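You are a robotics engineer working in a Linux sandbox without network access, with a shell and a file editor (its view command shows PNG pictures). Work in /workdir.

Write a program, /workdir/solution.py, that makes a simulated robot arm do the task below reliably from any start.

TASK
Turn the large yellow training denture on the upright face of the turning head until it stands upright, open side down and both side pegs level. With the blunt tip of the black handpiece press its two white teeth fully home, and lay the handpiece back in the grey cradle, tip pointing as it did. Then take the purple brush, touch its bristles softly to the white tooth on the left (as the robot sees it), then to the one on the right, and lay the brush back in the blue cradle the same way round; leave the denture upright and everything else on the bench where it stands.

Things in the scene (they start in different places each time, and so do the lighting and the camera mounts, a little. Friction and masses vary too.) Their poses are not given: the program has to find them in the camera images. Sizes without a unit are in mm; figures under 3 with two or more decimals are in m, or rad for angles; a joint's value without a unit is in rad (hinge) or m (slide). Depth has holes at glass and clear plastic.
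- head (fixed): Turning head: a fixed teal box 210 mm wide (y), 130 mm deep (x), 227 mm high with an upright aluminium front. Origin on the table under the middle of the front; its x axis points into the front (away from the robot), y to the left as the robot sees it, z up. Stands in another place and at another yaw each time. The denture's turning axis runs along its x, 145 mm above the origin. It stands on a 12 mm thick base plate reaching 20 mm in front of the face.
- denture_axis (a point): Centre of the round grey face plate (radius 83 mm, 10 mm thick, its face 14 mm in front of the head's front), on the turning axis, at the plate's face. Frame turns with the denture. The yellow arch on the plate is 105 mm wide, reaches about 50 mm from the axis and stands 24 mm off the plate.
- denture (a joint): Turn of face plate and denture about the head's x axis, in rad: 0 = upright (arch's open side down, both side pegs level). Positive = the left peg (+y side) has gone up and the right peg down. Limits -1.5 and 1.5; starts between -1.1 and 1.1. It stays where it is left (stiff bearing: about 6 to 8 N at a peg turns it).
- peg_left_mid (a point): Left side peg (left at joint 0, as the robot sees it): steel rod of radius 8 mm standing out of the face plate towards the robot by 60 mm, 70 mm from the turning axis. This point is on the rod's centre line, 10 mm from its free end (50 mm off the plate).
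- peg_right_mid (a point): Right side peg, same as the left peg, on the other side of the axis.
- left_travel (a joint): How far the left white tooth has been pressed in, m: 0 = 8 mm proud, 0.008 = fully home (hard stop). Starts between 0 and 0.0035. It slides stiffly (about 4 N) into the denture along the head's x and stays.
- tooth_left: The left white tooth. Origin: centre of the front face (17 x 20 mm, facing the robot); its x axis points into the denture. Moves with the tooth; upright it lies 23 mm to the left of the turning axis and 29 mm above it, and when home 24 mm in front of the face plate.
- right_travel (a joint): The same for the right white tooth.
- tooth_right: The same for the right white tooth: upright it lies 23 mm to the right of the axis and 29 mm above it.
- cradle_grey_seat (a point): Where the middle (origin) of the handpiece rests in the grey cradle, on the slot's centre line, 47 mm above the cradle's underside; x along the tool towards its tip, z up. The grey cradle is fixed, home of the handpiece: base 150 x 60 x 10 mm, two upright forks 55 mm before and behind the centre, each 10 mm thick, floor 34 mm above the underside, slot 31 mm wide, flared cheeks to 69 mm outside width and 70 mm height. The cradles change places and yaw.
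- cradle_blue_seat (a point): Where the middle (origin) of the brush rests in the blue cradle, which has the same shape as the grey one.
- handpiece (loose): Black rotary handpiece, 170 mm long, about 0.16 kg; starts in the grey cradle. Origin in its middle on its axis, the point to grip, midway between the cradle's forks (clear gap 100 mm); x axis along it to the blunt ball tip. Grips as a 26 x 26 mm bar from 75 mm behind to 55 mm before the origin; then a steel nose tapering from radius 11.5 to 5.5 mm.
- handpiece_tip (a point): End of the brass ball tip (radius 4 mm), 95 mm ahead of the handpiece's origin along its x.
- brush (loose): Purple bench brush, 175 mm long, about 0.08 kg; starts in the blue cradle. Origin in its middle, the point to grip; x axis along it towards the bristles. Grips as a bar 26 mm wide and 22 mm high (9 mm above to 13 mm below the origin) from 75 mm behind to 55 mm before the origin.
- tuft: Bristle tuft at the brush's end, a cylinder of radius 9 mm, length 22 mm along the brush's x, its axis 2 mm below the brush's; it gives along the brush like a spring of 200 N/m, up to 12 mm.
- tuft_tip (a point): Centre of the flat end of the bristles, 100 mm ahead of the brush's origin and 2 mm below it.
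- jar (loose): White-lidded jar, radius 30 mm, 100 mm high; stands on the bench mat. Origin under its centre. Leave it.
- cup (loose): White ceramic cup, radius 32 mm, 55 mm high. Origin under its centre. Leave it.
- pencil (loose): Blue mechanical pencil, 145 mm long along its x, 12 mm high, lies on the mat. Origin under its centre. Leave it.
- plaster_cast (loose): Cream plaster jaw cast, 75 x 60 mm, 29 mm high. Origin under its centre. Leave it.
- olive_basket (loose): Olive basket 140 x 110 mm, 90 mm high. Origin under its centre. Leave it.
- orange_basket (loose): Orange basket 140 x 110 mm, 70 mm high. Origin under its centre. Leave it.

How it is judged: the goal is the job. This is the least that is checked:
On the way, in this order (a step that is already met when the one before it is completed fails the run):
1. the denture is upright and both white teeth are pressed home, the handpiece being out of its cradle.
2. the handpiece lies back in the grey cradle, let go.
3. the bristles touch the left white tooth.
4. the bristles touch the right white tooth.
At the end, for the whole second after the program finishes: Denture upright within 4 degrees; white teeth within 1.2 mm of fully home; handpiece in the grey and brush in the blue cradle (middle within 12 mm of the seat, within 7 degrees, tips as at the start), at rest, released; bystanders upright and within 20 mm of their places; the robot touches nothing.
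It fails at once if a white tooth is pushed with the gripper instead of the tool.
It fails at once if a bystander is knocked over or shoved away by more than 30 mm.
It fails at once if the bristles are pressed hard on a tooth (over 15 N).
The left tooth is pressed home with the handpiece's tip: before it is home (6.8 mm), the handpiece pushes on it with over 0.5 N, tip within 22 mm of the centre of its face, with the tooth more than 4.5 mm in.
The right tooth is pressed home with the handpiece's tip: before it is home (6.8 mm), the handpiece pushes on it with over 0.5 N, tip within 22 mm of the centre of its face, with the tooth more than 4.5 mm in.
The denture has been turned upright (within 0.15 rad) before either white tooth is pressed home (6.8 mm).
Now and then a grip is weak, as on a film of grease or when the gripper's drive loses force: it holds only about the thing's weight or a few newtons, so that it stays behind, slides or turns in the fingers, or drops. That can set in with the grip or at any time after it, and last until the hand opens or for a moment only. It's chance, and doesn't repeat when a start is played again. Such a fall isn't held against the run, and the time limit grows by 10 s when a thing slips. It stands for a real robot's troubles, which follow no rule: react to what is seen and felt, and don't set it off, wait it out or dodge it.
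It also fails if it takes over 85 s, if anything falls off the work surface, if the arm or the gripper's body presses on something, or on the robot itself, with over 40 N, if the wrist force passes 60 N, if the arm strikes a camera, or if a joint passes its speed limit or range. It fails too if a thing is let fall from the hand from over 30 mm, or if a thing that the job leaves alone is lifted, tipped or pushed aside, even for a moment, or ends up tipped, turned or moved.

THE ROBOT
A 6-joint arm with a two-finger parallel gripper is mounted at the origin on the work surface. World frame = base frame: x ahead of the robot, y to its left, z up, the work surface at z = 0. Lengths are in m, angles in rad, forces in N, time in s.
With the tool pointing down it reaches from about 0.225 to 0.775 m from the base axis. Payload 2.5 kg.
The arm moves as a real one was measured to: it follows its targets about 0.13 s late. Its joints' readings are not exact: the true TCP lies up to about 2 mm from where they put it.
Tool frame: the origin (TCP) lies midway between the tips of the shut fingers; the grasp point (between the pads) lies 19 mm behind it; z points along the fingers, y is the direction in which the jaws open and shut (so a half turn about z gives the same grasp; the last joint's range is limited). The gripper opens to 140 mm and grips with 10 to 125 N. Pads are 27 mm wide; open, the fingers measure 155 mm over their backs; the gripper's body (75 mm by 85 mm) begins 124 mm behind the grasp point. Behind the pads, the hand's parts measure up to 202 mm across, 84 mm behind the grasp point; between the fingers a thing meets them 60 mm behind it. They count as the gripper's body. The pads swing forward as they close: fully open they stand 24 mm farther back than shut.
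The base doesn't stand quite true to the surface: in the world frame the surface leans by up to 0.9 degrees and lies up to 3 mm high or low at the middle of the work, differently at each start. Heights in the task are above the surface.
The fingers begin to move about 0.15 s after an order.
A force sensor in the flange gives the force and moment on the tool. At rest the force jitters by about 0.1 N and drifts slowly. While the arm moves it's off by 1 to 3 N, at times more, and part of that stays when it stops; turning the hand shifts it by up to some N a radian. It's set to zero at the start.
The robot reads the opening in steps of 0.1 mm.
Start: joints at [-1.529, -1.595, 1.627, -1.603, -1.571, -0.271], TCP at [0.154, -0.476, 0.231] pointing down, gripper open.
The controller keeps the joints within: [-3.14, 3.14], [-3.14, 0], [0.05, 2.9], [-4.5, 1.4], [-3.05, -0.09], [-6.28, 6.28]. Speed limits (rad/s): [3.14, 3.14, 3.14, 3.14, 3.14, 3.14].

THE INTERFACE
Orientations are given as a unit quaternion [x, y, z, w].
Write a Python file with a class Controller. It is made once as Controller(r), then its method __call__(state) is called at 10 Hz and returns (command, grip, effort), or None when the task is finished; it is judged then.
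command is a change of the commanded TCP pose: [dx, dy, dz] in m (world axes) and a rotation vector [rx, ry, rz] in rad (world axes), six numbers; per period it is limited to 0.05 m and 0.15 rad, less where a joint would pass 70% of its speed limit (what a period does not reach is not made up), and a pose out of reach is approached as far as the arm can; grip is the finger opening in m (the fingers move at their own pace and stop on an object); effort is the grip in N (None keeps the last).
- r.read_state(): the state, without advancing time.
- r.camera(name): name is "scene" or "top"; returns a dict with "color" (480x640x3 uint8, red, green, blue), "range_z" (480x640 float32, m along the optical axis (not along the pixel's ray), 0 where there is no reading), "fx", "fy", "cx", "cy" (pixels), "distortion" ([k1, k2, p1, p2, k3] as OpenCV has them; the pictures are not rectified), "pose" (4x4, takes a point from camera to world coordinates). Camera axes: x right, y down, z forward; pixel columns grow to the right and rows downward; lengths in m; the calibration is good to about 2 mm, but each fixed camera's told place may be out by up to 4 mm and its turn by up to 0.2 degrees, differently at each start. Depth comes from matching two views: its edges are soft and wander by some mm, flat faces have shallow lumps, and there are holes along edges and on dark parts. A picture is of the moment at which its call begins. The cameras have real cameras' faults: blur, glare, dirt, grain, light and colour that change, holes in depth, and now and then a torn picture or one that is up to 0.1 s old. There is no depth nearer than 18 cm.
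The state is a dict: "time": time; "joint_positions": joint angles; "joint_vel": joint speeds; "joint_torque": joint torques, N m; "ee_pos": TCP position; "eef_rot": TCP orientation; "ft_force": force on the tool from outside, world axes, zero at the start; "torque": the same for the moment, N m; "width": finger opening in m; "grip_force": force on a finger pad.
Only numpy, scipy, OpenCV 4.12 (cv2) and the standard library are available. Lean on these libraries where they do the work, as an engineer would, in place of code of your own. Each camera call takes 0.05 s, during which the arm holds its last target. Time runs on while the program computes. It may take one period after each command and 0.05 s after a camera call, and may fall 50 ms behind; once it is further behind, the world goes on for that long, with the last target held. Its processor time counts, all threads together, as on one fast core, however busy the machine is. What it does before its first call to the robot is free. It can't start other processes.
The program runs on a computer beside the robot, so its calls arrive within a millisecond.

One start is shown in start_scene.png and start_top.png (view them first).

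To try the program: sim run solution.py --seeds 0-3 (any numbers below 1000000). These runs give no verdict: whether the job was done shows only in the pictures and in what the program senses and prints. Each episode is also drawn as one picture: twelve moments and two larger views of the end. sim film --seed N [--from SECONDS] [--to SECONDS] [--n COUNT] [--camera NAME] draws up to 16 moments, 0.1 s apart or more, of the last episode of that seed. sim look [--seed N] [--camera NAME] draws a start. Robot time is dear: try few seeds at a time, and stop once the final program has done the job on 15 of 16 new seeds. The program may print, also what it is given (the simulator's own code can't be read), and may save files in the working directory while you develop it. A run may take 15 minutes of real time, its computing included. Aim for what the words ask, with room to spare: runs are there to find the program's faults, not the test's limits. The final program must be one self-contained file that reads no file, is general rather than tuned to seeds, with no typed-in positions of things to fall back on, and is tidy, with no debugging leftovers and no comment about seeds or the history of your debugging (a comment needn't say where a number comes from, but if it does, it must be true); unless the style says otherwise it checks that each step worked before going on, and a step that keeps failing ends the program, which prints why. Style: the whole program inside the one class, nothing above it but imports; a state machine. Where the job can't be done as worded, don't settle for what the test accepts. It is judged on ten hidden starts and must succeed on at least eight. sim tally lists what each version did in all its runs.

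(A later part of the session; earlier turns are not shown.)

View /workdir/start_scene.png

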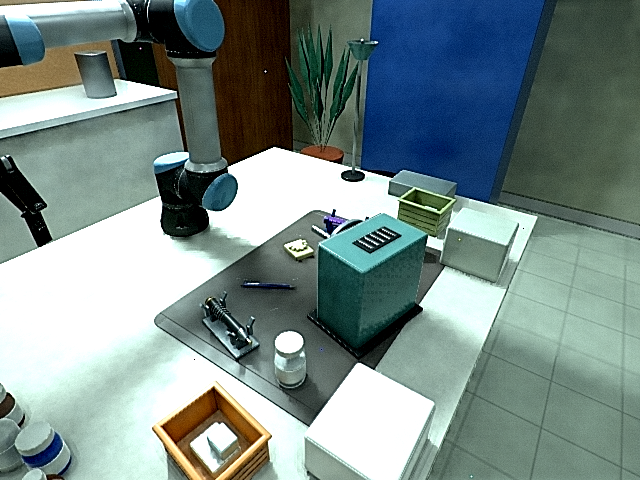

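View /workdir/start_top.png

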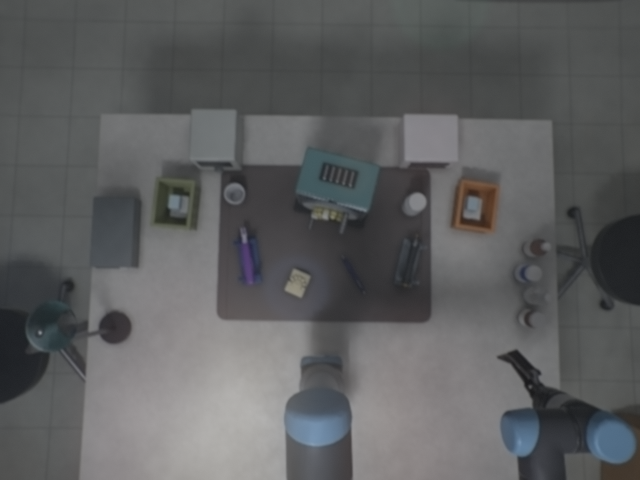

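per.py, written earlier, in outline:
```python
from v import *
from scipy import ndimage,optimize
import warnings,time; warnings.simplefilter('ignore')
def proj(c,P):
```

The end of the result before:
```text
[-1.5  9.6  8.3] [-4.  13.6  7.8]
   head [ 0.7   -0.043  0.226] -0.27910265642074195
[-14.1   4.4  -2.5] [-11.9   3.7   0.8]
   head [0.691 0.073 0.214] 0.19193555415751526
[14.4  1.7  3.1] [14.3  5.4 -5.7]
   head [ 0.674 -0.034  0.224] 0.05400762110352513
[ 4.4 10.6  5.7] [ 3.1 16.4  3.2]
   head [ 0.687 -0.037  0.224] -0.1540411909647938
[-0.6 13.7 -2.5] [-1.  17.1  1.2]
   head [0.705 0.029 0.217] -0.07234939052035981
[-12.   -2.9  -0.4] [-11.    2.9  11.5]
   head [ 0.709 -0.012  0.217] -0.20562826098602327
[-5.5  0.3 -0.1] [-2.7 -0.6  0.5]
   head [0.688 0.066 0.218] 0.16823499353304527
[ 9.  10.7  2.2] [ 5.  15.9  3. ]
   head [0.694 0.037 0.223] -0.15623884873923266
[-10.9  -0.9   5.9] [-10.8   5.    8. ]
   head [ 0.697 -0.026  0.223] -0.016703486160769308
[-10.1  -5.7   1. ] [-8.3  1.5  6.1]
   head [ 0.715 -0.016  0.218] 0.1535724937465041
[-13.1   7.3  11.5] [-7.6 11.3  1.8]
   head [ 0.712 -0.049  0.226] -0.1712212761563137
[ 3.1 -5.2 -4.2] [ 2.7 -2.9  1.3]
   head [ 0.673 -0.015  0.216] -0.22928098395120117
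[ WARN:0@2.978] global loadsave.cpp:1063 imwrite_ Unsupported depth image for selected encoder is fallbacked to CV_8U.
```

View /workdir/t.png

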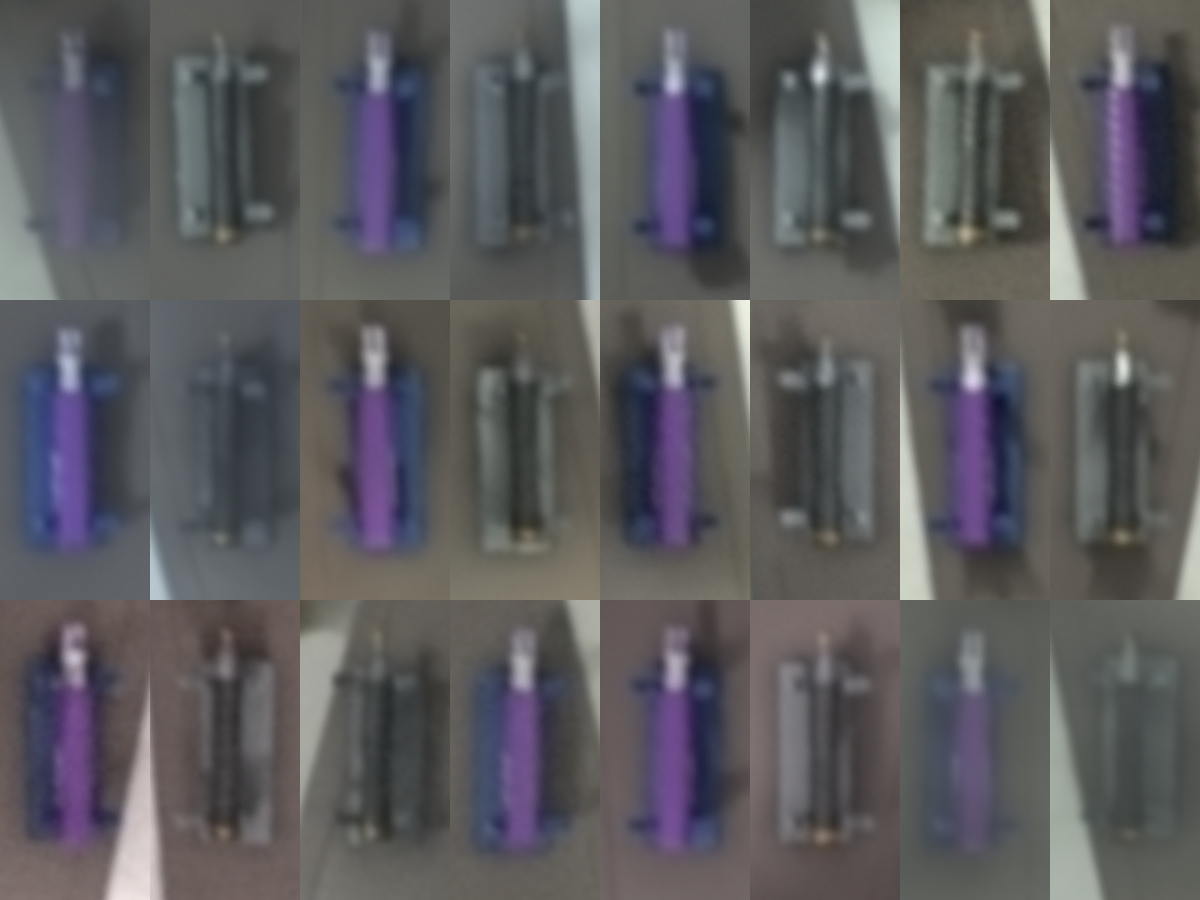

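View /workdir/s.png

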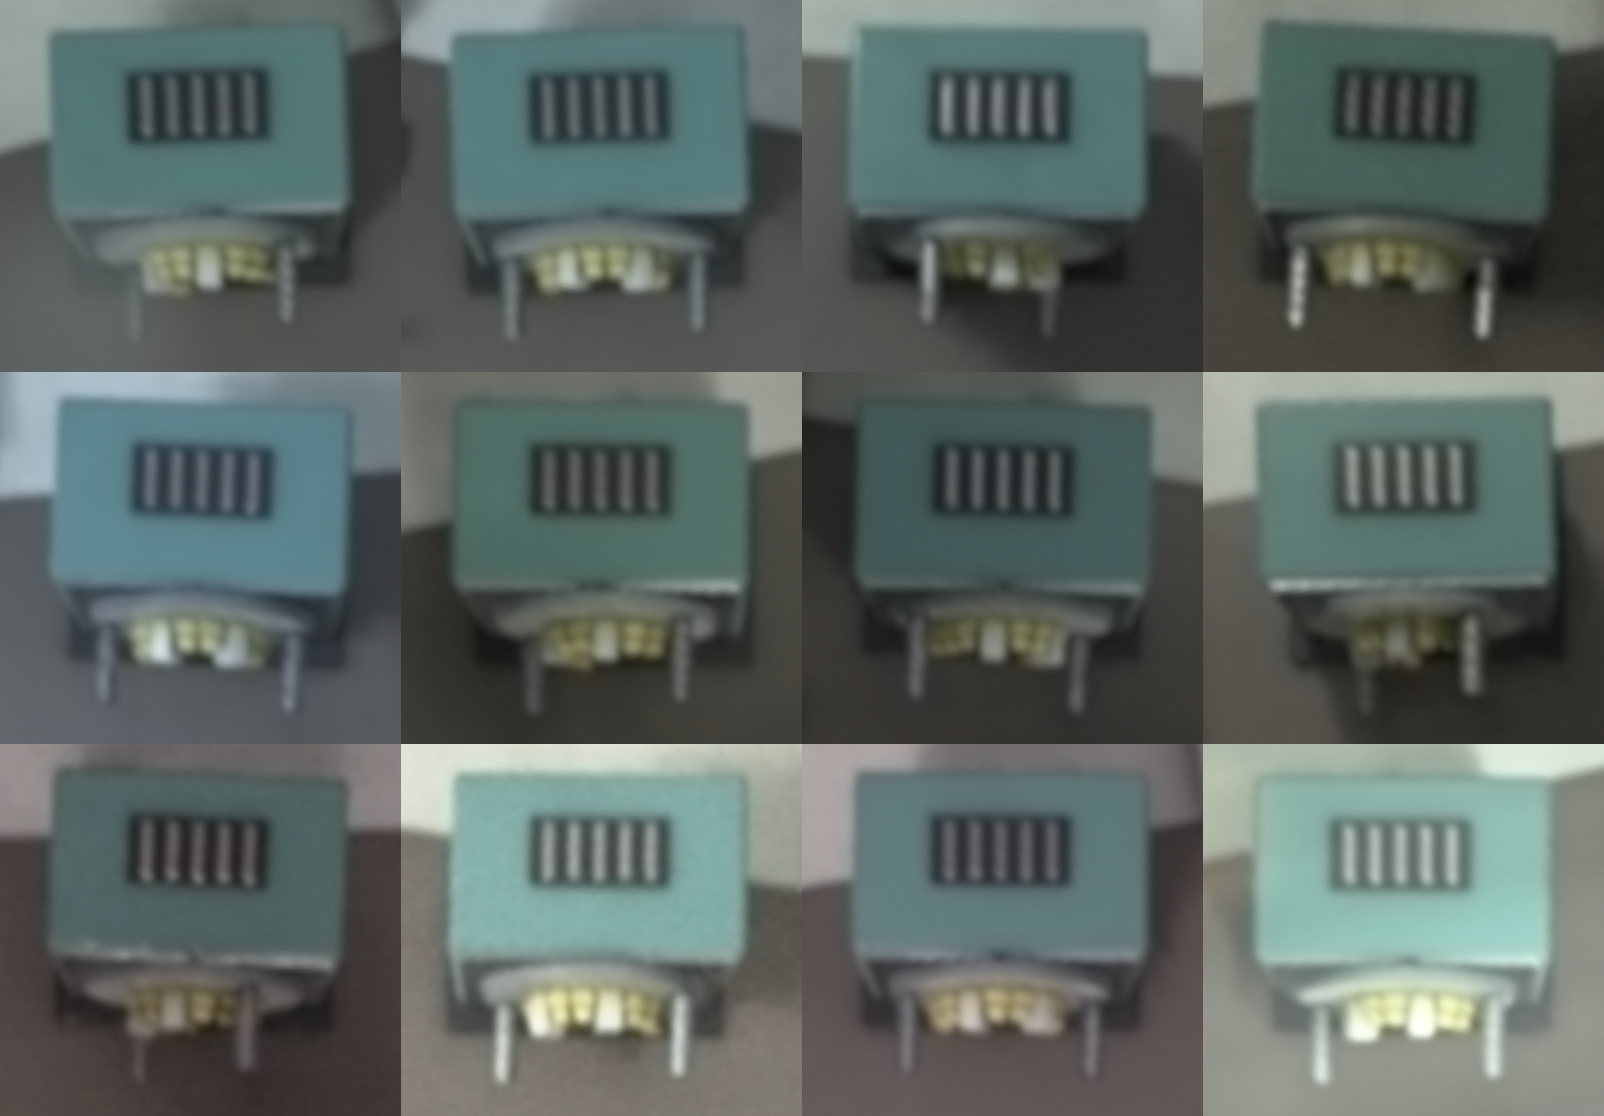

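```bash
cd /workdir; cat > vis.txt <<'E'
    # ------------------------------------------------------------------ vision

    def look(self, frames=5):
        """Median picture and point cloud from the top camera."""
        shots = [self.r.camera("top") for _ in range(frames)]
        cam = shots[0]
        lens = np.array([[cam["fx"], 0, cam["cx"]], [0, cam["fy"], cam["cy"]], [0, 0, 1]])
        if self.rays is None:
            pixels = np.indices(cam["range_z"].shape, np.float32)[::-1].transpose(1, 2, 0)
            flat = cv2.undistortPoints(pixels.reshape(-1, 1, 2), lens, cam["distortion"])
            self.rays = np.dstack([flat.reshape(pixels.shape), np.ones(pixels.shape[:2])])
        ranges = np.sort([s["range_z"] for s in shots], axis=0)
        holes = (ranges == 0).sum(axis=0)
        depth = np.take_along_axis(ranges, ((frames + holes - 1) // 2)[None], axis=0)[0]
        depth[depth == 0] = np.nan
        colour = np.sort([s["color"] for s in shots], axis=0)[frames // 2].astype(np.float32)
        cloud = (self.rays * depth[..., None]) @ cam["pose"][:3, :3].T + cam["pose"][:3, 3]
        return SimpleNamespace(colour=colour, cloud=cloud, lens=lens, pose=cam["pose"], distortion=cam["distortion"])

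    def project(self, view, points):
        """Pixel coordinates of world points."""
        local = (points - view.pose[:3, 3]) @ view.pose[:3, :3]
        flat = local[..., :2] / local[..., 2:]
        r2 = (flat ** 2).sum(axis=-1, keepdims=True)
        k1, k2, _, _, k3 = view.distortion
        bent = flat * (1 + r2 * (k1 + r2 * (k2 + r2 * k3)))
        return (bent * view.lens.diagonal()[:2] + view.lens[:2, 2]).astype(np.float32)

    def grid(self, half_x, half_y, step):
        """Level grid of points round the origin; rows run along x."""
        nx, ny = round(half_x / step), round(half_y / step)
        return np.mgrid[-nx:nx + 1, -ny:ny + 1, 0:1][..., 0].transpose(1, 2, 0) * step

    def match(self, view, layers, pattern, size, centre, yaws, reach, step=0.001):
        """Best (score, position, yaw) of a level pattern near centre.

        layers are feature images, and pattern(x, y) says what each should show.
        """
        x, y, _ = self.grid(*size, step).transpose(2, 0, 1)
        templates = [cv2.GaussianBlur(t.astype(np.float32), (0, 0), 0.003 / step) for t in pattern(x, y)]
        patch = self.grid(size[0] + reach, size[1] + reach, step)
        found = []
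        for yaw in yaws:
            pixels = self.project(view, centre + patch @ self.level(yaw).T)
            score = np.mean([cv2.matchTemplate(cv2.remap(layer, pixels, None, cv2.INTER_LINEAR), t, cv2.TM_CCOEFF_NORMED)
                             for layer, t in zip(layers, templates)], axis=0)
            best = np.unravel_index(score.argmax(), score.shape)
            shift = (np.array(best) - (np.array(score.shape) - 1) / 2) * step
            found.append((score[best], centre + self.level(yaw) @ [*shift, 0], yaw))
        return max(found, key=lambda f: f[0])

    def level(self, yaw):
        """Rotation by yaw that follows the lean of the work surface."""
        lean = Rotation.from_rotvec([self.slope[1], -self.slope[0], 0])
        return (lean * Rotation.from_euler("z", yaw)).as_matrix()

    def surface(self, point):
        """Height of the work surface under a point."""
        return self.surface_z + (point[..., :2] - self.surface_xy) @ self.slope

    def find_surface(self, view):
        """Fit the work surface, and note which part of it is within reach."""
        x, y, z = view.cloud.transpose(2, 0, 1)
        self.zone = (np.hypot(x, y) < 0.8) & (x > 0.25) & (abs(y) < 0.45)
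        points = view.cloud[self.zone & (abs(z) < 0.03)][::3]
        self.surface_xy = points[:, :2].mean(axis=0)
        terms = np.c_[points[:, :2] - self.surface_xy, np.ones(len(points))]
        flat = np.ones(len(points), bool)
        for _ in range(5):
            plane = np.linalg.lstsq(terms[flat], points[flat, 2], rcond=None)[0]
            flat = abs(terms @ plane - points[:, 2]) < 0.005
        self.slope, self.seen_plane = plane[:2], plane

    def heights(self, view):
        """Height of every pixel above the surface as the camera sees it, which cancels its depth bias."""
        return view.cloud[..., 2] - (view.cloud[..., :2] - self.surface_xy) @ self.slope - self.seen_plane[2]

    def blobs(self, view, mask, min_area):
        """(points, centre, direction of the long side) of each connected part of mask."""
        count, labels, stats, _ = cv2.connectedComponentsWithStats(mask.astype(np.uint8))
        for label in range(1, count):
            if stats[label, cv2.CC_STAT_AREA] >= min_area:
                points = view.cloud[labels == label]
                centre = points.mean(axis=0)
                axis = np.linalg.eigh(np.cov(points[:, :2].T))[1][:, 1]
                yield points, centre, np.arctan2(axis[1], axis[0])

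    def find_head(self, view):
        """Locate the head by its teal top: (origin, yaw), or None."""
        red, green, blue = view.colour.transpose(2, 0, 1)
        teal = np.clip(((green + blue) / 2 - red) / (green + 10), 0, None)
        teal_top = lambda x, y: [(abs(x) < 0.062) & (abs(y) < 0.105) & ~((abs(x - 0.009) < 0.025) & (abs(y) < 0.05))]
        found = []
        for _, centre, along in self.blobs(view, self.zone & (abs(self.heights(view) - self.HEAD_TOP) < 0.015), 1500):
            centre[2] = self.surface(centre) + self.HEAD_TOP
            yaw = along % np.pi - np.pi / 2
            _, centre, yaw = self.match(view, [teal], teal_top, (0.08, 0.12), centre, yaw + np.linspace(-0.15, 0.15, 11), 0.02, 0.002)
            found.append(self.match(view, [teal], teal_top, (0.08, 0.12), centre, yaw + np.linspace(-0.02, 0.02, 7), 0.004))
        score, centre, yaw = max(found, key=lambda f: f[0], default=(0, None, None))
        if score < 0.6:
            return None
        return centre - self.level(yaw) @ [0.068, 0, self.HEAD_TOP], yaw

    def find_turn(self, view):
        """The denture's angle from where its two pegs stand, or None."""
        local = (view.cloud - self.head) @ self.level(self.head_yaw)
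        local[..., 2] = self.heights(view)
        x, y, z = local.transpose(2, 0, 1)
        rods = (abs(x + 0.061) < 0.008) & (z > 0.055) & (z < 0.24)
        pegs = []
        for side in (1, -1):
            points = local[rods & (side * y > 0.015) & (side * y < 0.09)]
            if len(points) < 5:
                return None
            crest = points[points[:, 2] > np.percentile(points[:, 2], 85) - 0.012]
            pegs.append([crest[:, 1].mean(), np.percentile(crest[:, 2], 70)])
        across, rise = np.subtract(*pegs)
        self.dbg = pegs, np.hypot(across, rise), np.arcsin(rise/.14), np.arccos(min(1,across/.14))
        return np.arctan2(rise, across) if abs(np.hypot(across, rise) - 2 * self.PEG_ARM) < 0.025 else None

    def find_tool(self, view, name, mask):
        """Locate a tool among the raised parts in mask: (position, yaw), or None."""
        red, green, blue = view.colour.transpose(2, 0, 1)
        bright = np.log(green + 10)
        if name == "brush":
            layers = [red - green, bright]
            pattern = lambda x, y: [(abs(x + 0.01) < 0.065) & (abs(y) < 0.012),
                                    (abs(x - 0.077) < 0.023) & (abs(y) < 0.009)]
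        else:
            layers = [red - blue, bright]
            pattern = lambda x, y: [(abs(x + 0.072) < 0.004) & (abs(y) < 0.009) | (np.hypot(x - 0.09, y) < 0.004),
                                    1.0 * ((abs(x - 0.066) < 0.013) & (abs(y) < 0.008)) - ((abs(x + 0.008) < 0.06) & (abs(y) < 0.011))]
        size = (0.108, 0.02)
        found = []
        for points, centre, along in self.blobs(view, mask, 150):
            if not 0.1 < np.ptp(points[:, :2] @ [np.cos(along), np.sin(along)]) < 0.22:
                continue
            centre[2] = self.surface(centre) + self.SEAT_HEIGHT + 0.004
            yaws = along + np.add.outer([0, np.pi], np.linspace(-0.12, 0.12, 7)).ravel()
            found.append(self.match(view, layers, pattern, size, centre, yaws, 0.016, 0.002))
        self.dbg=sorted([round(float(f[0]),2) for f in found])
        if not found:
            return None
        _, centre, yaw = max(found, key=lambda f: f[0])
        score, centre, yaw = self.match(view, layers, pattern, size, centre, yaw + np.linspace(-0.032, 0.032, 9), 0.004)
        return centre, (yaw + np.pi) % (2 * np.pi) - np.pi
E
cat > tv.py <<'E'
from per import *
from types import SimpleNamespace
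from scipy.spatial.transform import Rotation
exec("class V:\n    HEAD_TOP=.22;PEG_ARM=.07;SEAT_HEIGHT=.047;rays=None;surface_z=0\n"+open('vis.txt').read())
cv2.setNumThreads(1)
T=[];H=[]
for d in D:
    s=V();it=iter(d['top']);s.r=SimpleNamespace(camera=lambda n:next(it))
    t0=time.time();v=s.look();t1=time.time();s.find_surface(v);s.head,s.head_yaw=s.find_head(v);th=s.find_turn(v);h=s.heights(v)
    hp=(v.cloud-s.head)@s.level(s.head_yaw)
    print(s.head.round(3),round(s.head_yaw,3),'top',np.median(h[(abs(hp[...,0]-.07)<.05)&(abs(abs(hp[...,1])-.075)<.015)&(h>.2)]).round(4),'th',np.round([th,*s.dbg[1:]],3),np.round(s.dbg[0],3).tolist())
    c=d['top'][0];t=[]
    for n in('brush','handpiece'):
        p,y=s.find_tool(v,n,s.zone&(h>.035)&(h<.085));print('    ',n,p.round(3),round(y,3),s.dbg)
        im=rect(c,v.colour,p,y,np.arange(.12,-.12,-.0008),np.arange(.06,-.06,-.0008));im=np.clip(im*90/np.median(im),0,255)[...,::-1].astype(np.uint8).copy()
        im[::4,75]=(0,255,255);im[[int((.12-x)/.0008) for x in(-.075,.055,.1 if n=='brush' else .095)],::4]=(0,255,255);t.append(im)
    T.append(np.hstack(t));print('    t',t1-t0,time.time()-t1)
    L=s.level(s.head_yaw)
    im=cv2.resize(v.colour,None,fx=4,fy=4,interpolation=cv2.INTER_CUBIC).clip(0,255).astype(np.uint8)[...,::-1].copy()
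    pts=[[x,y,.22] for x in(0,.13) for y in(-.105,.105)]+[[x,k*.07*np.cos(th),.145+k*.07*np.sin(th)] for x in(-.014,-.074) for k in(1,-1)]+[[-.044,k*.023*np.cos(th)-.029*np.sin(th),.145+k*.023*np.sin(th)+.029*np.cos(th)] for k in(1,-1)]
    px=(s.project(v,s.head+np.array(pts)@L.T)+.5)*4-.5
    for q in px: cv2.circle(im,tuple(int(round(a)) for a in q),2,(0,0,255),-1)
    m=px[:4].mean(0).astype(int);H.append(im[m[1]-140:m[1]+260,m[0]-200:m[0]+200])
cv2.imwrite('t.png',np.vstack([np.hstack(T[i:i+4]) for i in range(0,12,4)]))
cv2.imwrite('s.png',np.vstack([np.hstack(H[i:i+4]) for i in range(0,12,4)]))
E
OMP_NUM_THREADS=1 python3 tv.py
```

View /workdir/t.png

View /workdir/s.png

```text
[ 0.644 -0.026  0.   ] -0.242 top 0.2172 th [-0.616  0.138 -0.606  0.634] [[0.057, 0.1], [-0.056, 0.18]]
     brush [0.465 0.288 0.054] 2.891 [0.04, 0.3, 0.55, 0.6]
     handpiece [ 0.467 -0.24   0.049] 0.144 [0.21, 0.3, 0.38, 0.55]
    t 0.0818479061126709 0.2216966152191162
[ 0.631  0.06  -0.002] 0.236 top 0.2185 th [0.059 0.141 0.059 0.   ] [[0.073, 0.143], [-0.068, 0.135]]
     brush [0.45  0.264 0.052] 0.033 [0.11, 0.4, 0.6, 0.75]
     handpiece [ 0.466 -0.276  0.05 ] -0.062 [0.29, 0.38, 0.39, 0.6]
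    t 0.0599820613861084 0.22419428825378418
[ 0.617 -0.036  0.003] 0.052 top 0.2172 th [0.834 0.14  0.835 0.833] [[0.051, 0.193], [-0.043, 0.089]]
     brush [0.442 0.256 0.051] 0.009 [0.16, 0.18, 0.47, 0.79]
     handpiece [ 0.471 -0.294  0.051] -0.355 [0.16, 0.28, 0.39, 0.43]
    t 0.06506967544555664 0.22377538681030273
[ 0.629 -0.024  0.001] -0.207 top 0.2175 th [0.051 0.141 0.052 0.   ] [[0.071, 0.142], [-0.07, 0.135]]
     brush [0.471 0.273 0.054] -0.198 [0.06, 0.2, 0.53, 0.74]
     handpiece [ 0.461 -0.256  0.048] -0.272 [0.24, 0.39, 0.4, 0.46]
    t 0.06717181205749512 0.22398710250854492
[0.645 0.036 0.001] -0.104 top 0.2181 th [0.027 0.137 0.027 0.22 ] [[0.071, 0.139], [-0.066, 0.135]]
     brush [ 0.44  -0.234  0.048] -0.148 [0.13, 0.49, 0.59, 0.82]
     handpiece [0.448 0.251 0.054] -0.274 [0.36, 0.38, 0.4, 0.51]
    t 0.06086158752441406 0.21750235557556152
[ 0.648  0.001 -0.002] -0.209 top 0.2186 th [-0.606  0.142 -0.616  0.586] [[0.058, 0.099], [-0.058, 0.18]]
     brush [0.469 0.255 0.05 ] -0.028 [0.02, 0.09, 0.49, 0.8]
     handpiece [ 0.482 -0.258  0.052] -0.213 [0.3, 0.35, 0.4, 0.52]
    t 0.0531313419342041 0.20864129066467285
[ 0.628  0.058 -0.   ] 0.14 top 0.2184 th [0.523 0.14  0.523 0.52 ] [[0.059, 0.176], [-0.063, 0.106]]
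     brush [ 0.446 -0.263  0.051] -0.148 [0.07, 0.17, 0.79]
     handpiece [0.479 0.255 0.051] -0.093 [0.28, 0.36, 0.5]
    t 0.05344247817993164 0.19003915786743164
[0.638 0.045 0.003] -0.14 top 0.2179 th [-0.887  0.139 -0.882  0.89 ] [[0.044, 0.086], [-0.044, 0.194]]
     brush [0.45  0.277 0.054] -0.123 [0.02, 0.19, 0.46, 0.84]
     handpiece [ 0.476 -0.263  0.048] 0.202 [0.04, 0.27, 0.38, 0.57]
    t 0.05976414680480957 0.23185396194458008
[ 0.635 -0.021 -0.001] -0.057 top 0.2176 th [-0.935  0.14  -0.937  0.933] [[0.041, 0.083], [-0.043, 0.196]]
     brush [ 0.469 -0.282  0.051] 0.222 [-0.07, 0.06, 0.54, 0.75]
     handpiece [0.487 0.265 0.051] -0.085 [0.25, 0.34, 0.38, 0.49]
    t 0.05894279479980469 0.2175440788269043
[ 0.653 -0.025 -0.001] 0.142 top 0.2182 th [-0.353  0.139 -0.35   0.375] [[0.065, 0.113], [-0.066, 0.161]]
     brush [ 0.447 -0.261  0.053] -0.253 [-0.01, 0.56, 0.83]
     handpiece [0.485 0.281 0.049] 0.248 [0.31, 0.36, 0.52]
    t 0.07298111915588379 0.2004530429840088
[ 0.651 -0.037 -0.002] -0.171 top 0.2164 th [0.158 0.137 0.155 0.253] [[0.07, 0.149], [-0.066, 0.128]]
     brush [0.465 0.243 0.053] -0.096 [0.01, 0.04, 0.59, 0.75]
     handpiece [ 0.463 -0.239  0.049] 0.201 [0.35, 0.4, 0.43, 0.53]
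    t 0.0669393539428711 0.22484683990478516
[ 0.613 -0.002  0.001] -0.235 top 0.219 th [-0.363  0.137 -0.356  0.413] [[0.064, 0.115], [-0.064, 0.163]]
     brush [ 0.477 -0.254  0.052] 0.016 [0.21, 0.24, 0.57, 0.88]
     handpiece [0.439 0.28  0.049] -0.2 [0.24, 0.33, 0.36, 0.6]
    t 0.054410696029663086 0.2301623821258545
```

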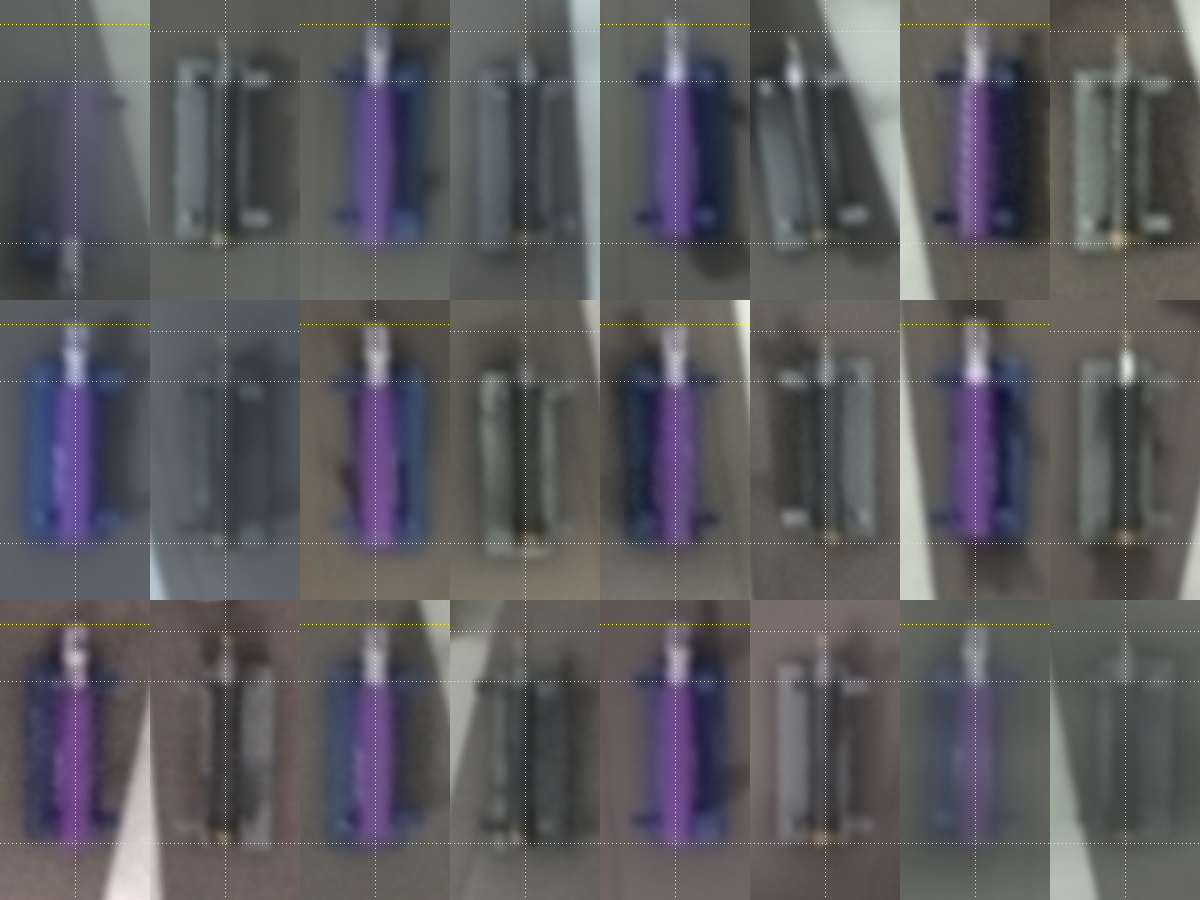

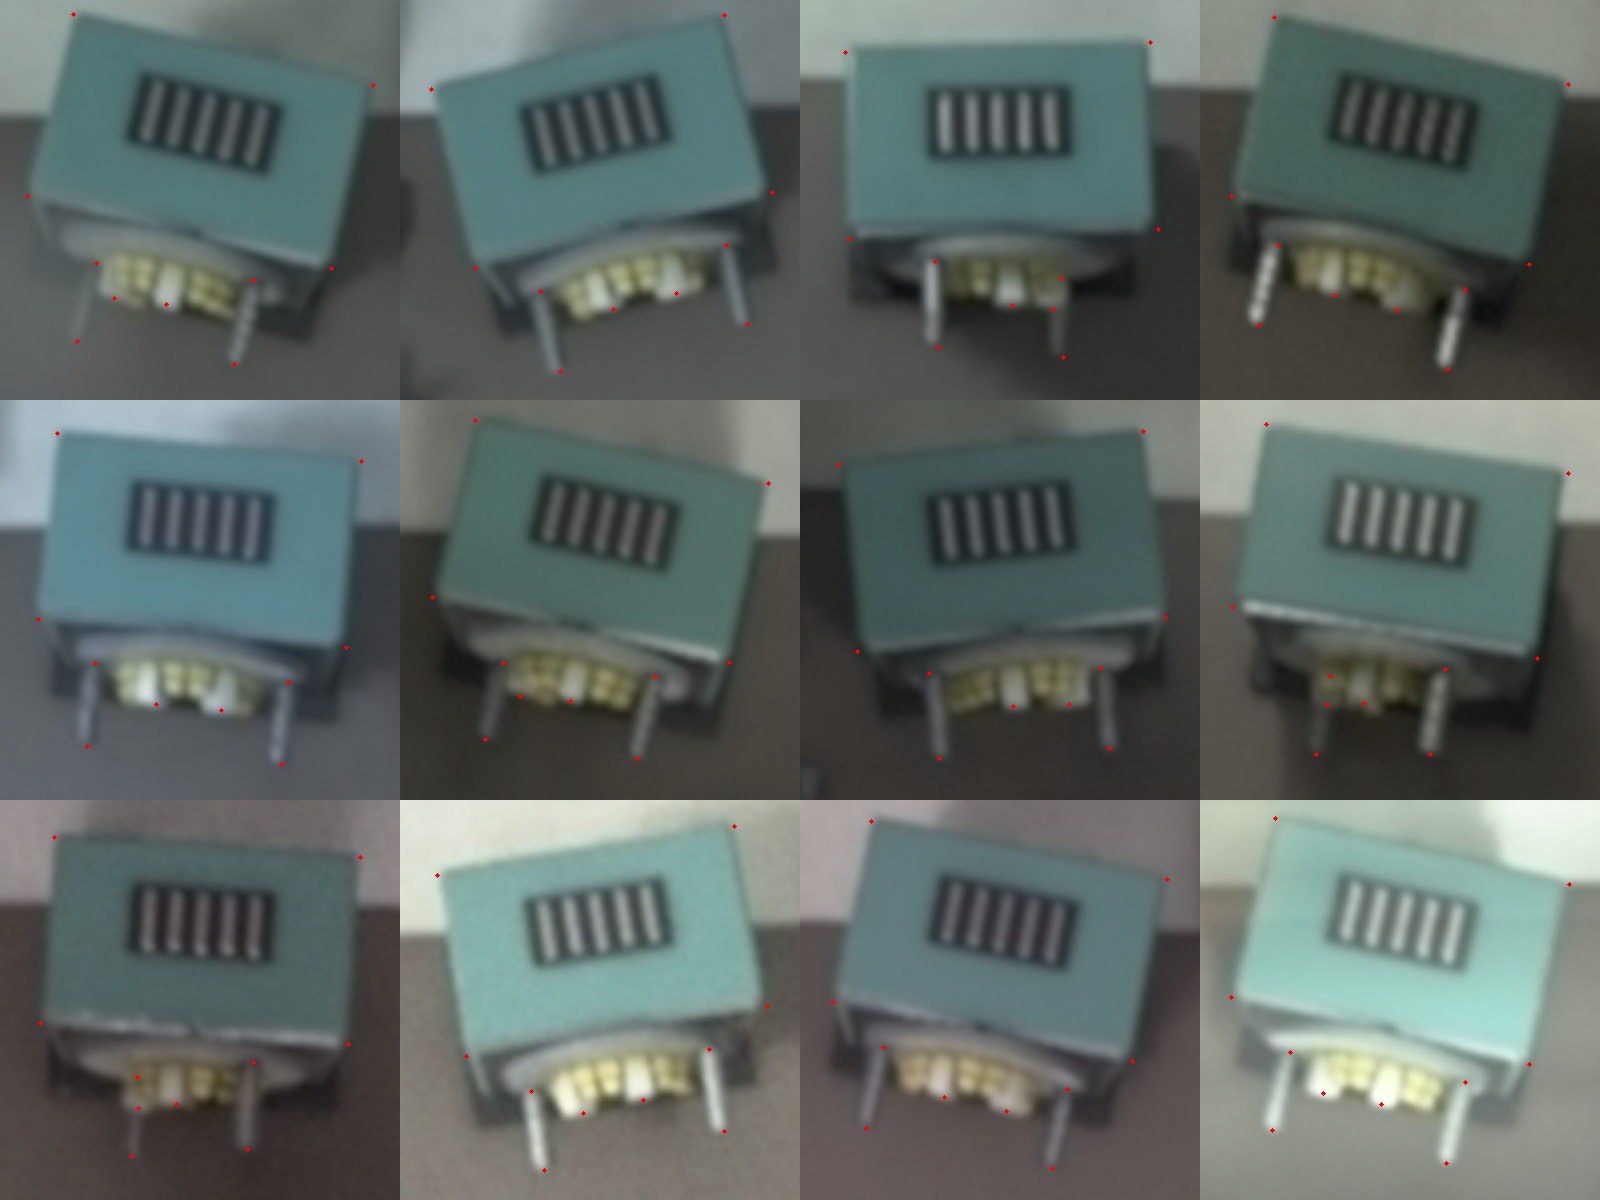

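```bash
cd /workdir; python3 - <<'E'
s=open('vis.txt').read()
i=s.index("    def find_tool")
s=s[:i]+'''    def find_tool(self, view, name, mask, lying_at, forks):
        """Locate a tool whose axis is lying_at above the surface: (score, position, yaw), or None."""
        red, green, blue = np.log(view.colour + 10).transpose(2, 0, 1)
        height = np.clip(np.nan_to_num(self.heights(view), nan=lying_at), 0, lying_at + 0.015).astype(np.float32)
        dimmed = np.minimum(green, cv2.medianBlur(view.colour[..., 1].astype(np.uint8), 15).astype(np.float32).__add__(10).__array__().clip(1).__class__ and np.log(cv2.medianBlur(view.colour[..., 1].astype(np.uint8), 15).astype(np.float32)+10) + 0.5)
        tint = red - green if name == "brush" else red - blue
        layers = [height] + [layer - cv2.GaussianBlur(layer, (0, 0), 5) for layer in (tint, dimmed)]

        def pattern(x, y):
            box = lambda x0, x1, half: 1.0 * ((x > x0) & (x < x1) & (abs(y) < half))
            if name == "brush":
                body, nose = box(-0.075, 0.055, 0.013), box(0.055, 0.1, 0.009)
                looks = [body, nose]
            else:
                body, nose = box(-0.075, 0.055, 0.012), box(0.055, 0.08, 0.008)
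                looks = [box(-0.076, -0.068, 0.009) + box(0.085, 0.095, 0.004), nose - box(-0.068, 0.05, 0.011)]
            shape = np.maximum(body + nose, forks * (box(-0.06, -0.05, 0.035) + box(0.05, 0.06, 0.035)))
            return [shape] + looks

        size = (0.11, 0.024)
        found = []
        for points, centre, along in self.blobs(view, mask, 150):
            if not 0.1 < np.ptp(points[:, :2] @ [np.cos(along), np.sin(along)]) < 0.22:
                continue
            centre[2] = self.surface(centre) + lying_at + 0.004
            yaws = along + np.add.outer([0, np.pi], np.linspace(-0.12, 0.12, 7)).ravel()
            found.append(self.match(view, layers, pattern, size, centre, yaws, 0.016, 0.002))
            self.all.append([round(float(self.match(view, layers, pattern, size, centre, yy, 0.016, 0.002)[0]),2) for yy in (yaws[:7],yaws[7:])])
        if not found:
            return None
        _, centre, yaw = max(found, key=lambda f: f[0])
        score, centre, yaw = self.match(view, layers, pattern, size, centre, yaw + np.linspace(-0.032, 0.032, 9), 0.004)
        return centre, (yaw + np.pi) % (2 * np.pi) - np.pi
'''
import re
s=re.sub(r"        dimmed = .*\n","        dimmed = np.minimum(green, np.log(cv2.medianBlur(view.colour[..., 1].astype(np.uint8), 15) + np.float32(10)) + 0.5)\n",s)
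open('vis.txt','w').write(s)
t=open('tv.py').read().replace("p,y=s.find_tool(v,n,s.zone&(h>.035)&(h<.085))","s.all=[];p,y=s.find_tool(v,n,s.zone&(h>.035)&(h<.085),.047,1)").replace("round(y,3),s.dbg","round(y,3),s.all")
open('tv.py','w').write(t)
E
OMP_NUM_THREADS=1 python3 tv.py | grep -E "brush|handp"
```

View /workdir/t.png

```text
     brush [0.479 0.283 0.054] -0.282 [[0.33, 0.38], [0.34, 0.22], [0.47, 0.82], [0.2, 0.34]]
     handpiece [ 0.467 -0.238  0.049] 0.144 [[0.29, 0.24], [0.15, 0.11], [0.26, 0.33], [0.43, 0.67]]
     brush [0.45  0.263 0.052] 0.025 [[0.37, 0.41], [0.48, 0.44], [0.53, 0.8], [0.16, 0.32]]
     handpiece [ 0.467 -0.275  0.05 ] -0.054 [[0.26, 0.29], [0.26, 0.22], [0.28, 0.3], [0.44, 0.68]]
     brush [0.443 0.253 0.051] 0.033 [[0.3, 0.34], [0.34, 0.4], [0.53, 0.76], [0.22, 0.38]]
     handpiece [ 0.475 -0.282  0.051] -0.195 [[0.11, 0.12], [0.25, 0.25], [0.33, 0.31], [0.35, 0.55]]
     brush [0.47  0.271 0.054] -0.198 [[0.34, 0.29], [0.29, 0.39], [0.51, 0.74], [0.27, 0.43]]
     handpiece [ 0.462 -0.253  0.048] -0.24 [[0.17, 0.11], [0.26, 0.2], [0.29, 0.34], [0.36, 0.57]]
     brush [ 0.44  -0.234  0.048] -0.156 [[0.41, 0.43], [0.51, 0.48], [0.52, 0.81], [0.2, 0.3]]
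     handpiece [0.448 0.252 0.054] -0.282 [[0.28, 0.28], [0.27, 0.24], [0.28, 0.31], [0.47, 0.64]]
     brush [0.467 0.253 0.05 ] -0.02 [[0.14, 0.19], [0.44, 0.45], [0.53, 0.8], [0.23, 0.31]]
     handpiece [ 0.483 -0.258  0.052] -0.205 [[0.26, 0.21], [0.23, 0.22], [0.29, 0.28], [0.47, 0.67]]
     brush [ 0.444 -0.261  0.051] -0.164 [[0.14, 0.21], [0.16, 0.38], [0.52, 0.81]]
     handpiece [0.479 0.253 0.051] -0.085 [[0.18, 0.13], [0.37, 0.63], [0.29, 0.32]]
     brush [0.45  0.276 0.054] -0.123 [[0.11, 0.21], [0.41, 0.49], [0.49, 0.79], [0.14, 0.41]]
     handpiece [ 0.476 -0.263  0.048] 0.194 [[0.14, 0.13], [0.23, 0.26], [0.31, 0.31], [0.43, 0.69]]
     brush [ 0.468 -0.282  0.051] 0.222 [[0.14, 0.21], [0.48, 0.45], [0.25, 0.38], [0.52, 0.79]]
     handpiece [0.488 0.264 0.051] -0.085 [[0.19, 0.16], [0.26, 0.27], [0.4, 0.63], [0.25, 0.29]]
     brush [ 0.446 -0.26   0.053] -0.253 [[0.46, 0.43], [0.16, 0.25], [0.52, 0.81]]
     handpiece [0.485 0.282 0.049] 0.248 [[0.25, 0.2], [0.45, 0.65], [0.27, 0.26]]
     brush [0.465 0.241 0.053] -0.096 [[0.47, 0.46], [0.33, 0.32], [0.52, 0.78], [0.23, 0.42]]
     handpiece [ 0.462 -0.237  0.049] 0.209 [[0.28, 0.23], [0.28, 0.3], [0.28, 0.29], [0.42, 0.66]]
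     brush [ 0.477 -0.254  0.052] 0.016 [[0.35, 0.37], [0.35, 0.29], [0.5, 0.87], [0.23, 0.5]]
     handpiece [0.441 0.28  0.049] -0.2 [[0.23, 0.23], [0.16, 0.14], [0.28, 0.35], [0.37, 0.68]]
```

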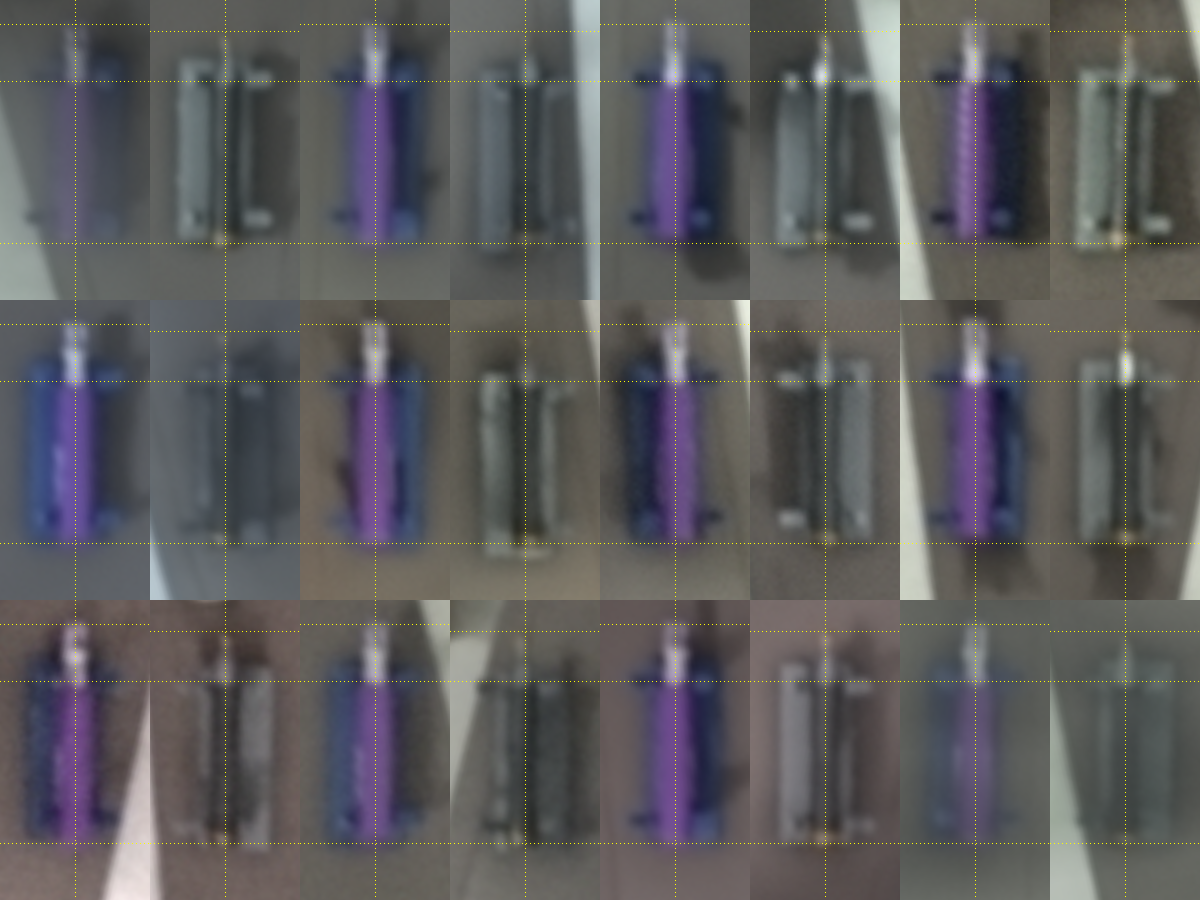

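```bash
cd /workdir; mkdir -p logs; cat > head.txt <<'E'
from types import SimpleNamespace

import cv2
import numpy as np
from scipy.spatial.transform import Rotation


class Controller:
    PERIOD = 0.1
    HEAD_TOP = 0.22
    PEG_ARM = 0.07
    SEAT_HEIGHT = 0.047
    AXIS_HEIGHT = 0.145
    PEG_X = -0.067
    UP = np.array([0.0, 0.0, 1.0])
    DOWN = Rotation.from_euler("x", np.pi)
    NOSE = {"handpiece": 0.095, "brush": 0.1}

    def __init__(self, r):
        cv2.setNumThreads(1)
        self.r = r
        self.rays = None
        self.surface_z = 0.0
        self.state = r.read_state()
        self.pos = np.array(self.state["ee_pos"])
        self.rot = Rotation.from_quat(self.state["eef_rot"])
        self.opening, self.effort = 0.04, 10.0
        self.zero = np.zeros(3)
        self.all = []
        self.tag = ''
        self.steps = self.machine()

    def __call__(self, state):
        self.state = state
        return next(self.steps, None)

    def machine(self):
        view = self.look()
        self.find_surface(view)
        self.head, self.head_yaw = self.find_head(view)
        turn = self.find_turn(view)
        h = self.heights(view)
        tools = {n: self.find_tool(view, n, self.zone & (h > .035) & (h < .085), .047, 1) for n in self.NOSE}
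        print(self.head, self.head_yaw, turn, tools)
        F = self.level(self.head_yaw)
        side = 1 if turn > 0 else -1
        a = abs(turn)
        peg = lambda s, a, dz=0: self.head + F @ [self.PEG_X, s * .07 * np.cos(a), .145 + .07 * np.sin(a) + dz]
        self.tag = 'topeg'
        yield from self.move([peg(side, a, 0.04) - F[:, 0] * .08 + [0, 0, .02], peg(side, a, 0.025)], self.head_yaw)
        yield from self.wait(2)
        self.tag = 'down'
        yield from self.move([peg(side, a, -0.012)], speed=0.1)
        yield from self.tare()
        self.tag = 'clasp'
        yield from self.clasp(10)
        self.tag = 'arc'
        off = self.pos - peg(side, a)
        print('off', off @ F)
        for b in np.linspace(a, 0.08, int(abs(a - .08) / .04) + 2)[1:]:
            radial = F @ [0, side * np.cos(b), np.sin(b)]
            off += radial * np.clip(self.force() @ radial * 0.00005, -.001, .001)
            yield self.command(peg(side, b) + off)
        self.tag = 'arcend'
        for _ in range(6):
            yield self.command(self.pos + F[:, 1] * np.clip(self.force() @ F[:, 1] * 0.00005, -.001, .001))
        shift = (self.pos - peg(side, 0.08)) @ F[:, 1]
        print('shift', shift)
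        self.head = self.head + shift * F[:, 1]
        self.opening = 0.03
        self.tag = 'open'
        yield from self.wait(4)
        yield from self.move([peg(side, 0, .03)])
        self.opening = 0
        yield from self.wait(5)
        self.tag = 'push1'
        yield from self.tare()
        yield from self.move([peg(side, 0, .008 - .005)], speed=0.012)
        yield from self.wait(4)
        z1 = (self.state['ee_pos'] - self.head) @ F[:, 2]
        self.tag = 'over'
        yield from self.move([peg(side, 0, .03), peg(side, 0, .03) - F[:, 0] * .02, peg(-side, 0, .03) - F[:, 0] * .02, peg(-side, 0, .03)])
        yield from self.tare()
        self.tag = 'push2'
        while self.force()[2] < 2.5 and self.pos[2] > .14:
            z2 = (self.state['ee_pos'] - self.head) @ F[:, 2]
            yield self.command(self.pos - F[:, 2] * .001)
        print('z', z1, z2)
        self.head = self.head + F[:, 2] * ((z1 + z2) / 2 - .153)
        self.surface_z += (z1 + z2) / 2 - .153
        yield from self.move([peg(-side, 0, .008)], speed=0.015)
        yield from self.wait(4)
        yield from self.move([peg(-side, 0, .03), peg(-side, 0, .03) - F[:, 0] * .06])
        for name, (p, yaw) in tools.items():
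            p = p + shift * F[:, 1]
            p[2] = self.surface(p) + .047 - .017
            self.tag = 'to' + name
            self.opening = 0.06
            yield from self.move([p + [0, 0, .12], p + [0, 0, .05]], yaw)
            yield from self.move([p], speed=0.1)
            yield from self.tare()
            self.tag = 'clasp'
            yield from self.clasp(10)
            self.effort = 60
            self.tag = 'firm'
            yield from self.wait(4)
            seat = self.pos.copy()
            print(name, 'centred by', (seat - p) @ self.level(yaw), self.state['width'])
            self.tag = 'lift'
            yield from self.move([seat + [0, 0, .06]], speed=0.1)
            yield from self.wait(4)
            tooth = lambda s, gap: self.head + F @ [-.038 - gap - self.NOSE[name], s * .023, .174 - .017]
            self.tag = 'carry'
            yield from self.move([seat + [0, 0, .12], tooth(1, .06)], self.head_yaw)
            yield from self.wait(3)
            self.snap(name)
            for s in (1, -1):
                self.tag = 'appr'
                yield from self.move([tooth(s, .016)])
                yield from self.tare()
                self.tag = 'press'
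                while self.force() @ F[:, 0] > (-9 if name == 'handpiece' else -1.2) and (self.pos - tooth(s, 0)) @ F[:, 0] < .012:
                    yield self.command(self.pos + F[:, 0] * .0008)
                self.tag = 'hold'
                yield from self.wait(4)
                print('gap', (self.state['ee_pos'] - tooth(s, 0)) @ F)
                self.tag = 'back'
                yield from self.move([tooth(s, .016)])
            self.tag = 'return'
            yield from self.move([tooth(-1, .06), seat + [0, 0, .12], seat + [0, 0, .05]], yaw)
            yield from self.tare()
            self.tag = 'seat'
            yield from self.move([seat + [0, 0, .001]], speed=0.06)
            yield from self.wait(3)
            self.opening = .06
            self.tag = 'release'
            yield from self.wait(6)
            yield from self.move([seat + [0, 0, .13]])

    def snap(self, name):
        pass

    def command(self, pos=None, rot=None):
        pos = self.pos if pos is None else pos
        rot = self.rot if rot is None else rot
        change = np.r_[pos - self.pos, (rot * self.rot.inv()).as_rotvec()]
        self.pos, self.rot = np.array(pos), rot
        return change, self.opening, self.effort

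    def wait(self, n):
        for _ in range(n):
            yield self.command()

    def force(self):
        return self.state["ft_force"] - self.zero

    def tare(self):
        yield from self.wait(3)
        self.zero = np.array(self.state["ft_force"])

    def clasp(self, effort):
        self.opening, self.effort = 0, effort
        jaw = self.rot.apply([0, 1, 0])
        for _ in range(14):
            yield self.command(self.pos + jaw * np.clip(self.force() @ jaw * 0.00005, -.001, .001))

    def move(self, points, yaw=None, speed=0.45):
        path = np.vstack([self.pos, *points])
        along = np.r_[0, np.cumsum(np.linalg.norm(np.diff(path, axis=0), axis=1))]
        start = self.rot
        turn = np.zeros(3) if yaw is None else (Rotation.from_matrix(self.level(yaw)) * self.DOWN * start.inv()).as_rotvec()
        n = max(int(np.ceil(max(along[-1] / speed, np.linalg.norm(turn) / 1.1) / self.PERIOD)), 1)
        ease = np.hanning(6)[1:-1] if speed > .05 else np.ones(1)
        for share in np.cumsum(np.convolve(np.ones(n) / n, ease / ease.sum())):
            yield self.command(np.array([np.interp(share * along[-1], along, c) for c in path.T]), Rotation.from_rotvec(turn * share) * start)

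E
cat head.txt vis.txt > exp.py
cat > wrap.txt <<'E'

import pickle as _p, os as _o, time as _t
_Base = Controller
class Controller(_Base):
    def __init__(s, r):
        s._log=[]; s._snaps=[]
        s._name='/workdir/logs/%d_%d.pkl'%(_t.time(),_o.getpid())
        print('LOG',s._name)
        super().__init__(r)
    def snap(s,name):
        s._snaps.append((name,s.state,[s.r.camera('scene') for _ in range(2)],[s.r.camera('top') for _ in range(2)]))
    def __call__(s, st):
        out=super().__call__(st)
        g=s.steps; names=[]
        while g is not None and getattr(g,'gi_frame',None): names.append(g.gi_code.co_name); g=g.gi_yieldfrom
        with open(s._name,'ab') as f:
            _p.dump(dict(st,tag=getattr(s,'tag','') or '/'.join(names[1:]),pos=s.pos.copy(),zero=s.zero.copy(),op=s.opening,eff=s.effort,snaps=s._snaps),f)
        s._snaps=[]
        return out
E
cat > lg.py <<'E'
import pickle,sys,numpy as np
from scipy.spatial.transform import Rotation as R
def load(f):
    L=[];f=open(f,'rb')
    while 1:
        try:L.append(pickle.load(f))
        except EOFError:return L
if __name__=='__main__':
    L=load(sys.argv[1]);a,b=map(float,sys.argv[2:4]);st=int(sys.argv[4]) if len(sys.argv)>4 else 1
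    f=lambda v,k,p:' '.join(f'{x*k:{p}}' for x in v)
    for s in L[::st]:
        if a<=s['time']<=b:
            M=R.from_quat(s['eef_rot']).as_matrix()*[1,-1,-1]
            print(f"{s['time']:5.1f} {s['tag'][-22:]:8}",f(s['ee_pos'],1e3,'6.1f'),'|e',f((s['pos']-s['ee_pos'])@M,1e3,'4.1f'),'|F',f((s['ft_force']-s['zero'])@M,1,'5.1f'),'|T',f(s['torque']@M,1,'5.2f'),f"|w {s['width']*1e3:.1f} g {s['grip_force']:.0f}")
E
cat exp.py wrap.txt > dev.py; sim run dev.py --seeds 7
```

```text
seed 7: ran (58.38 s, 0.63 s of it while the program computed)
  peaks (forces smoothed over 0.04 s; joint_speed as a share of its limit): {'wrist_N': 21.48, 'joint_speed': 0.39}
  printed:
    LOG /workdir/logs/1799226693_8813.pkl
    [0.63795238 0.04520587 0.00281633] -0.13951295202602595 -0.8867419279734057 {'handpiece': (array([ 0.47563893, -0.2628947 ,  0.04826154]), np.float64(0.193742621205665)), 'brush': (array([0.44983008, 0.27621322, 0.05383864]), np.float64(-0.12314355119129772))}
    off [ 8.37777811e-18  2.12565343e-03 -1.20000000e-02]
    shift 0.0033512077390962084
    z 0.14855969990574355 0.15916120948335635
    handpiece centred by [-1.17910460e-18 -1.83566693e-04 -2.16378214e-18] 0.023989
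    gap [ 0.00535938  0.00012254 -0.00078805]
    gap [ 0.00543868  0.00010067 -0.00077053]
    brush centred by [-7.58683668e-18 -2.05524800e-04 -2.73203658e-18] 0.025627999999999998
    gap [ 5.30964105e-03  8.67221585e-06 -2.05640803e-04]
    gap [ 4.53685969e-03  4.39775052e-06 -1.98103407e-04]
seed 7 drawn, picture: /workdir/pics/film_13_7.png
1 run
```

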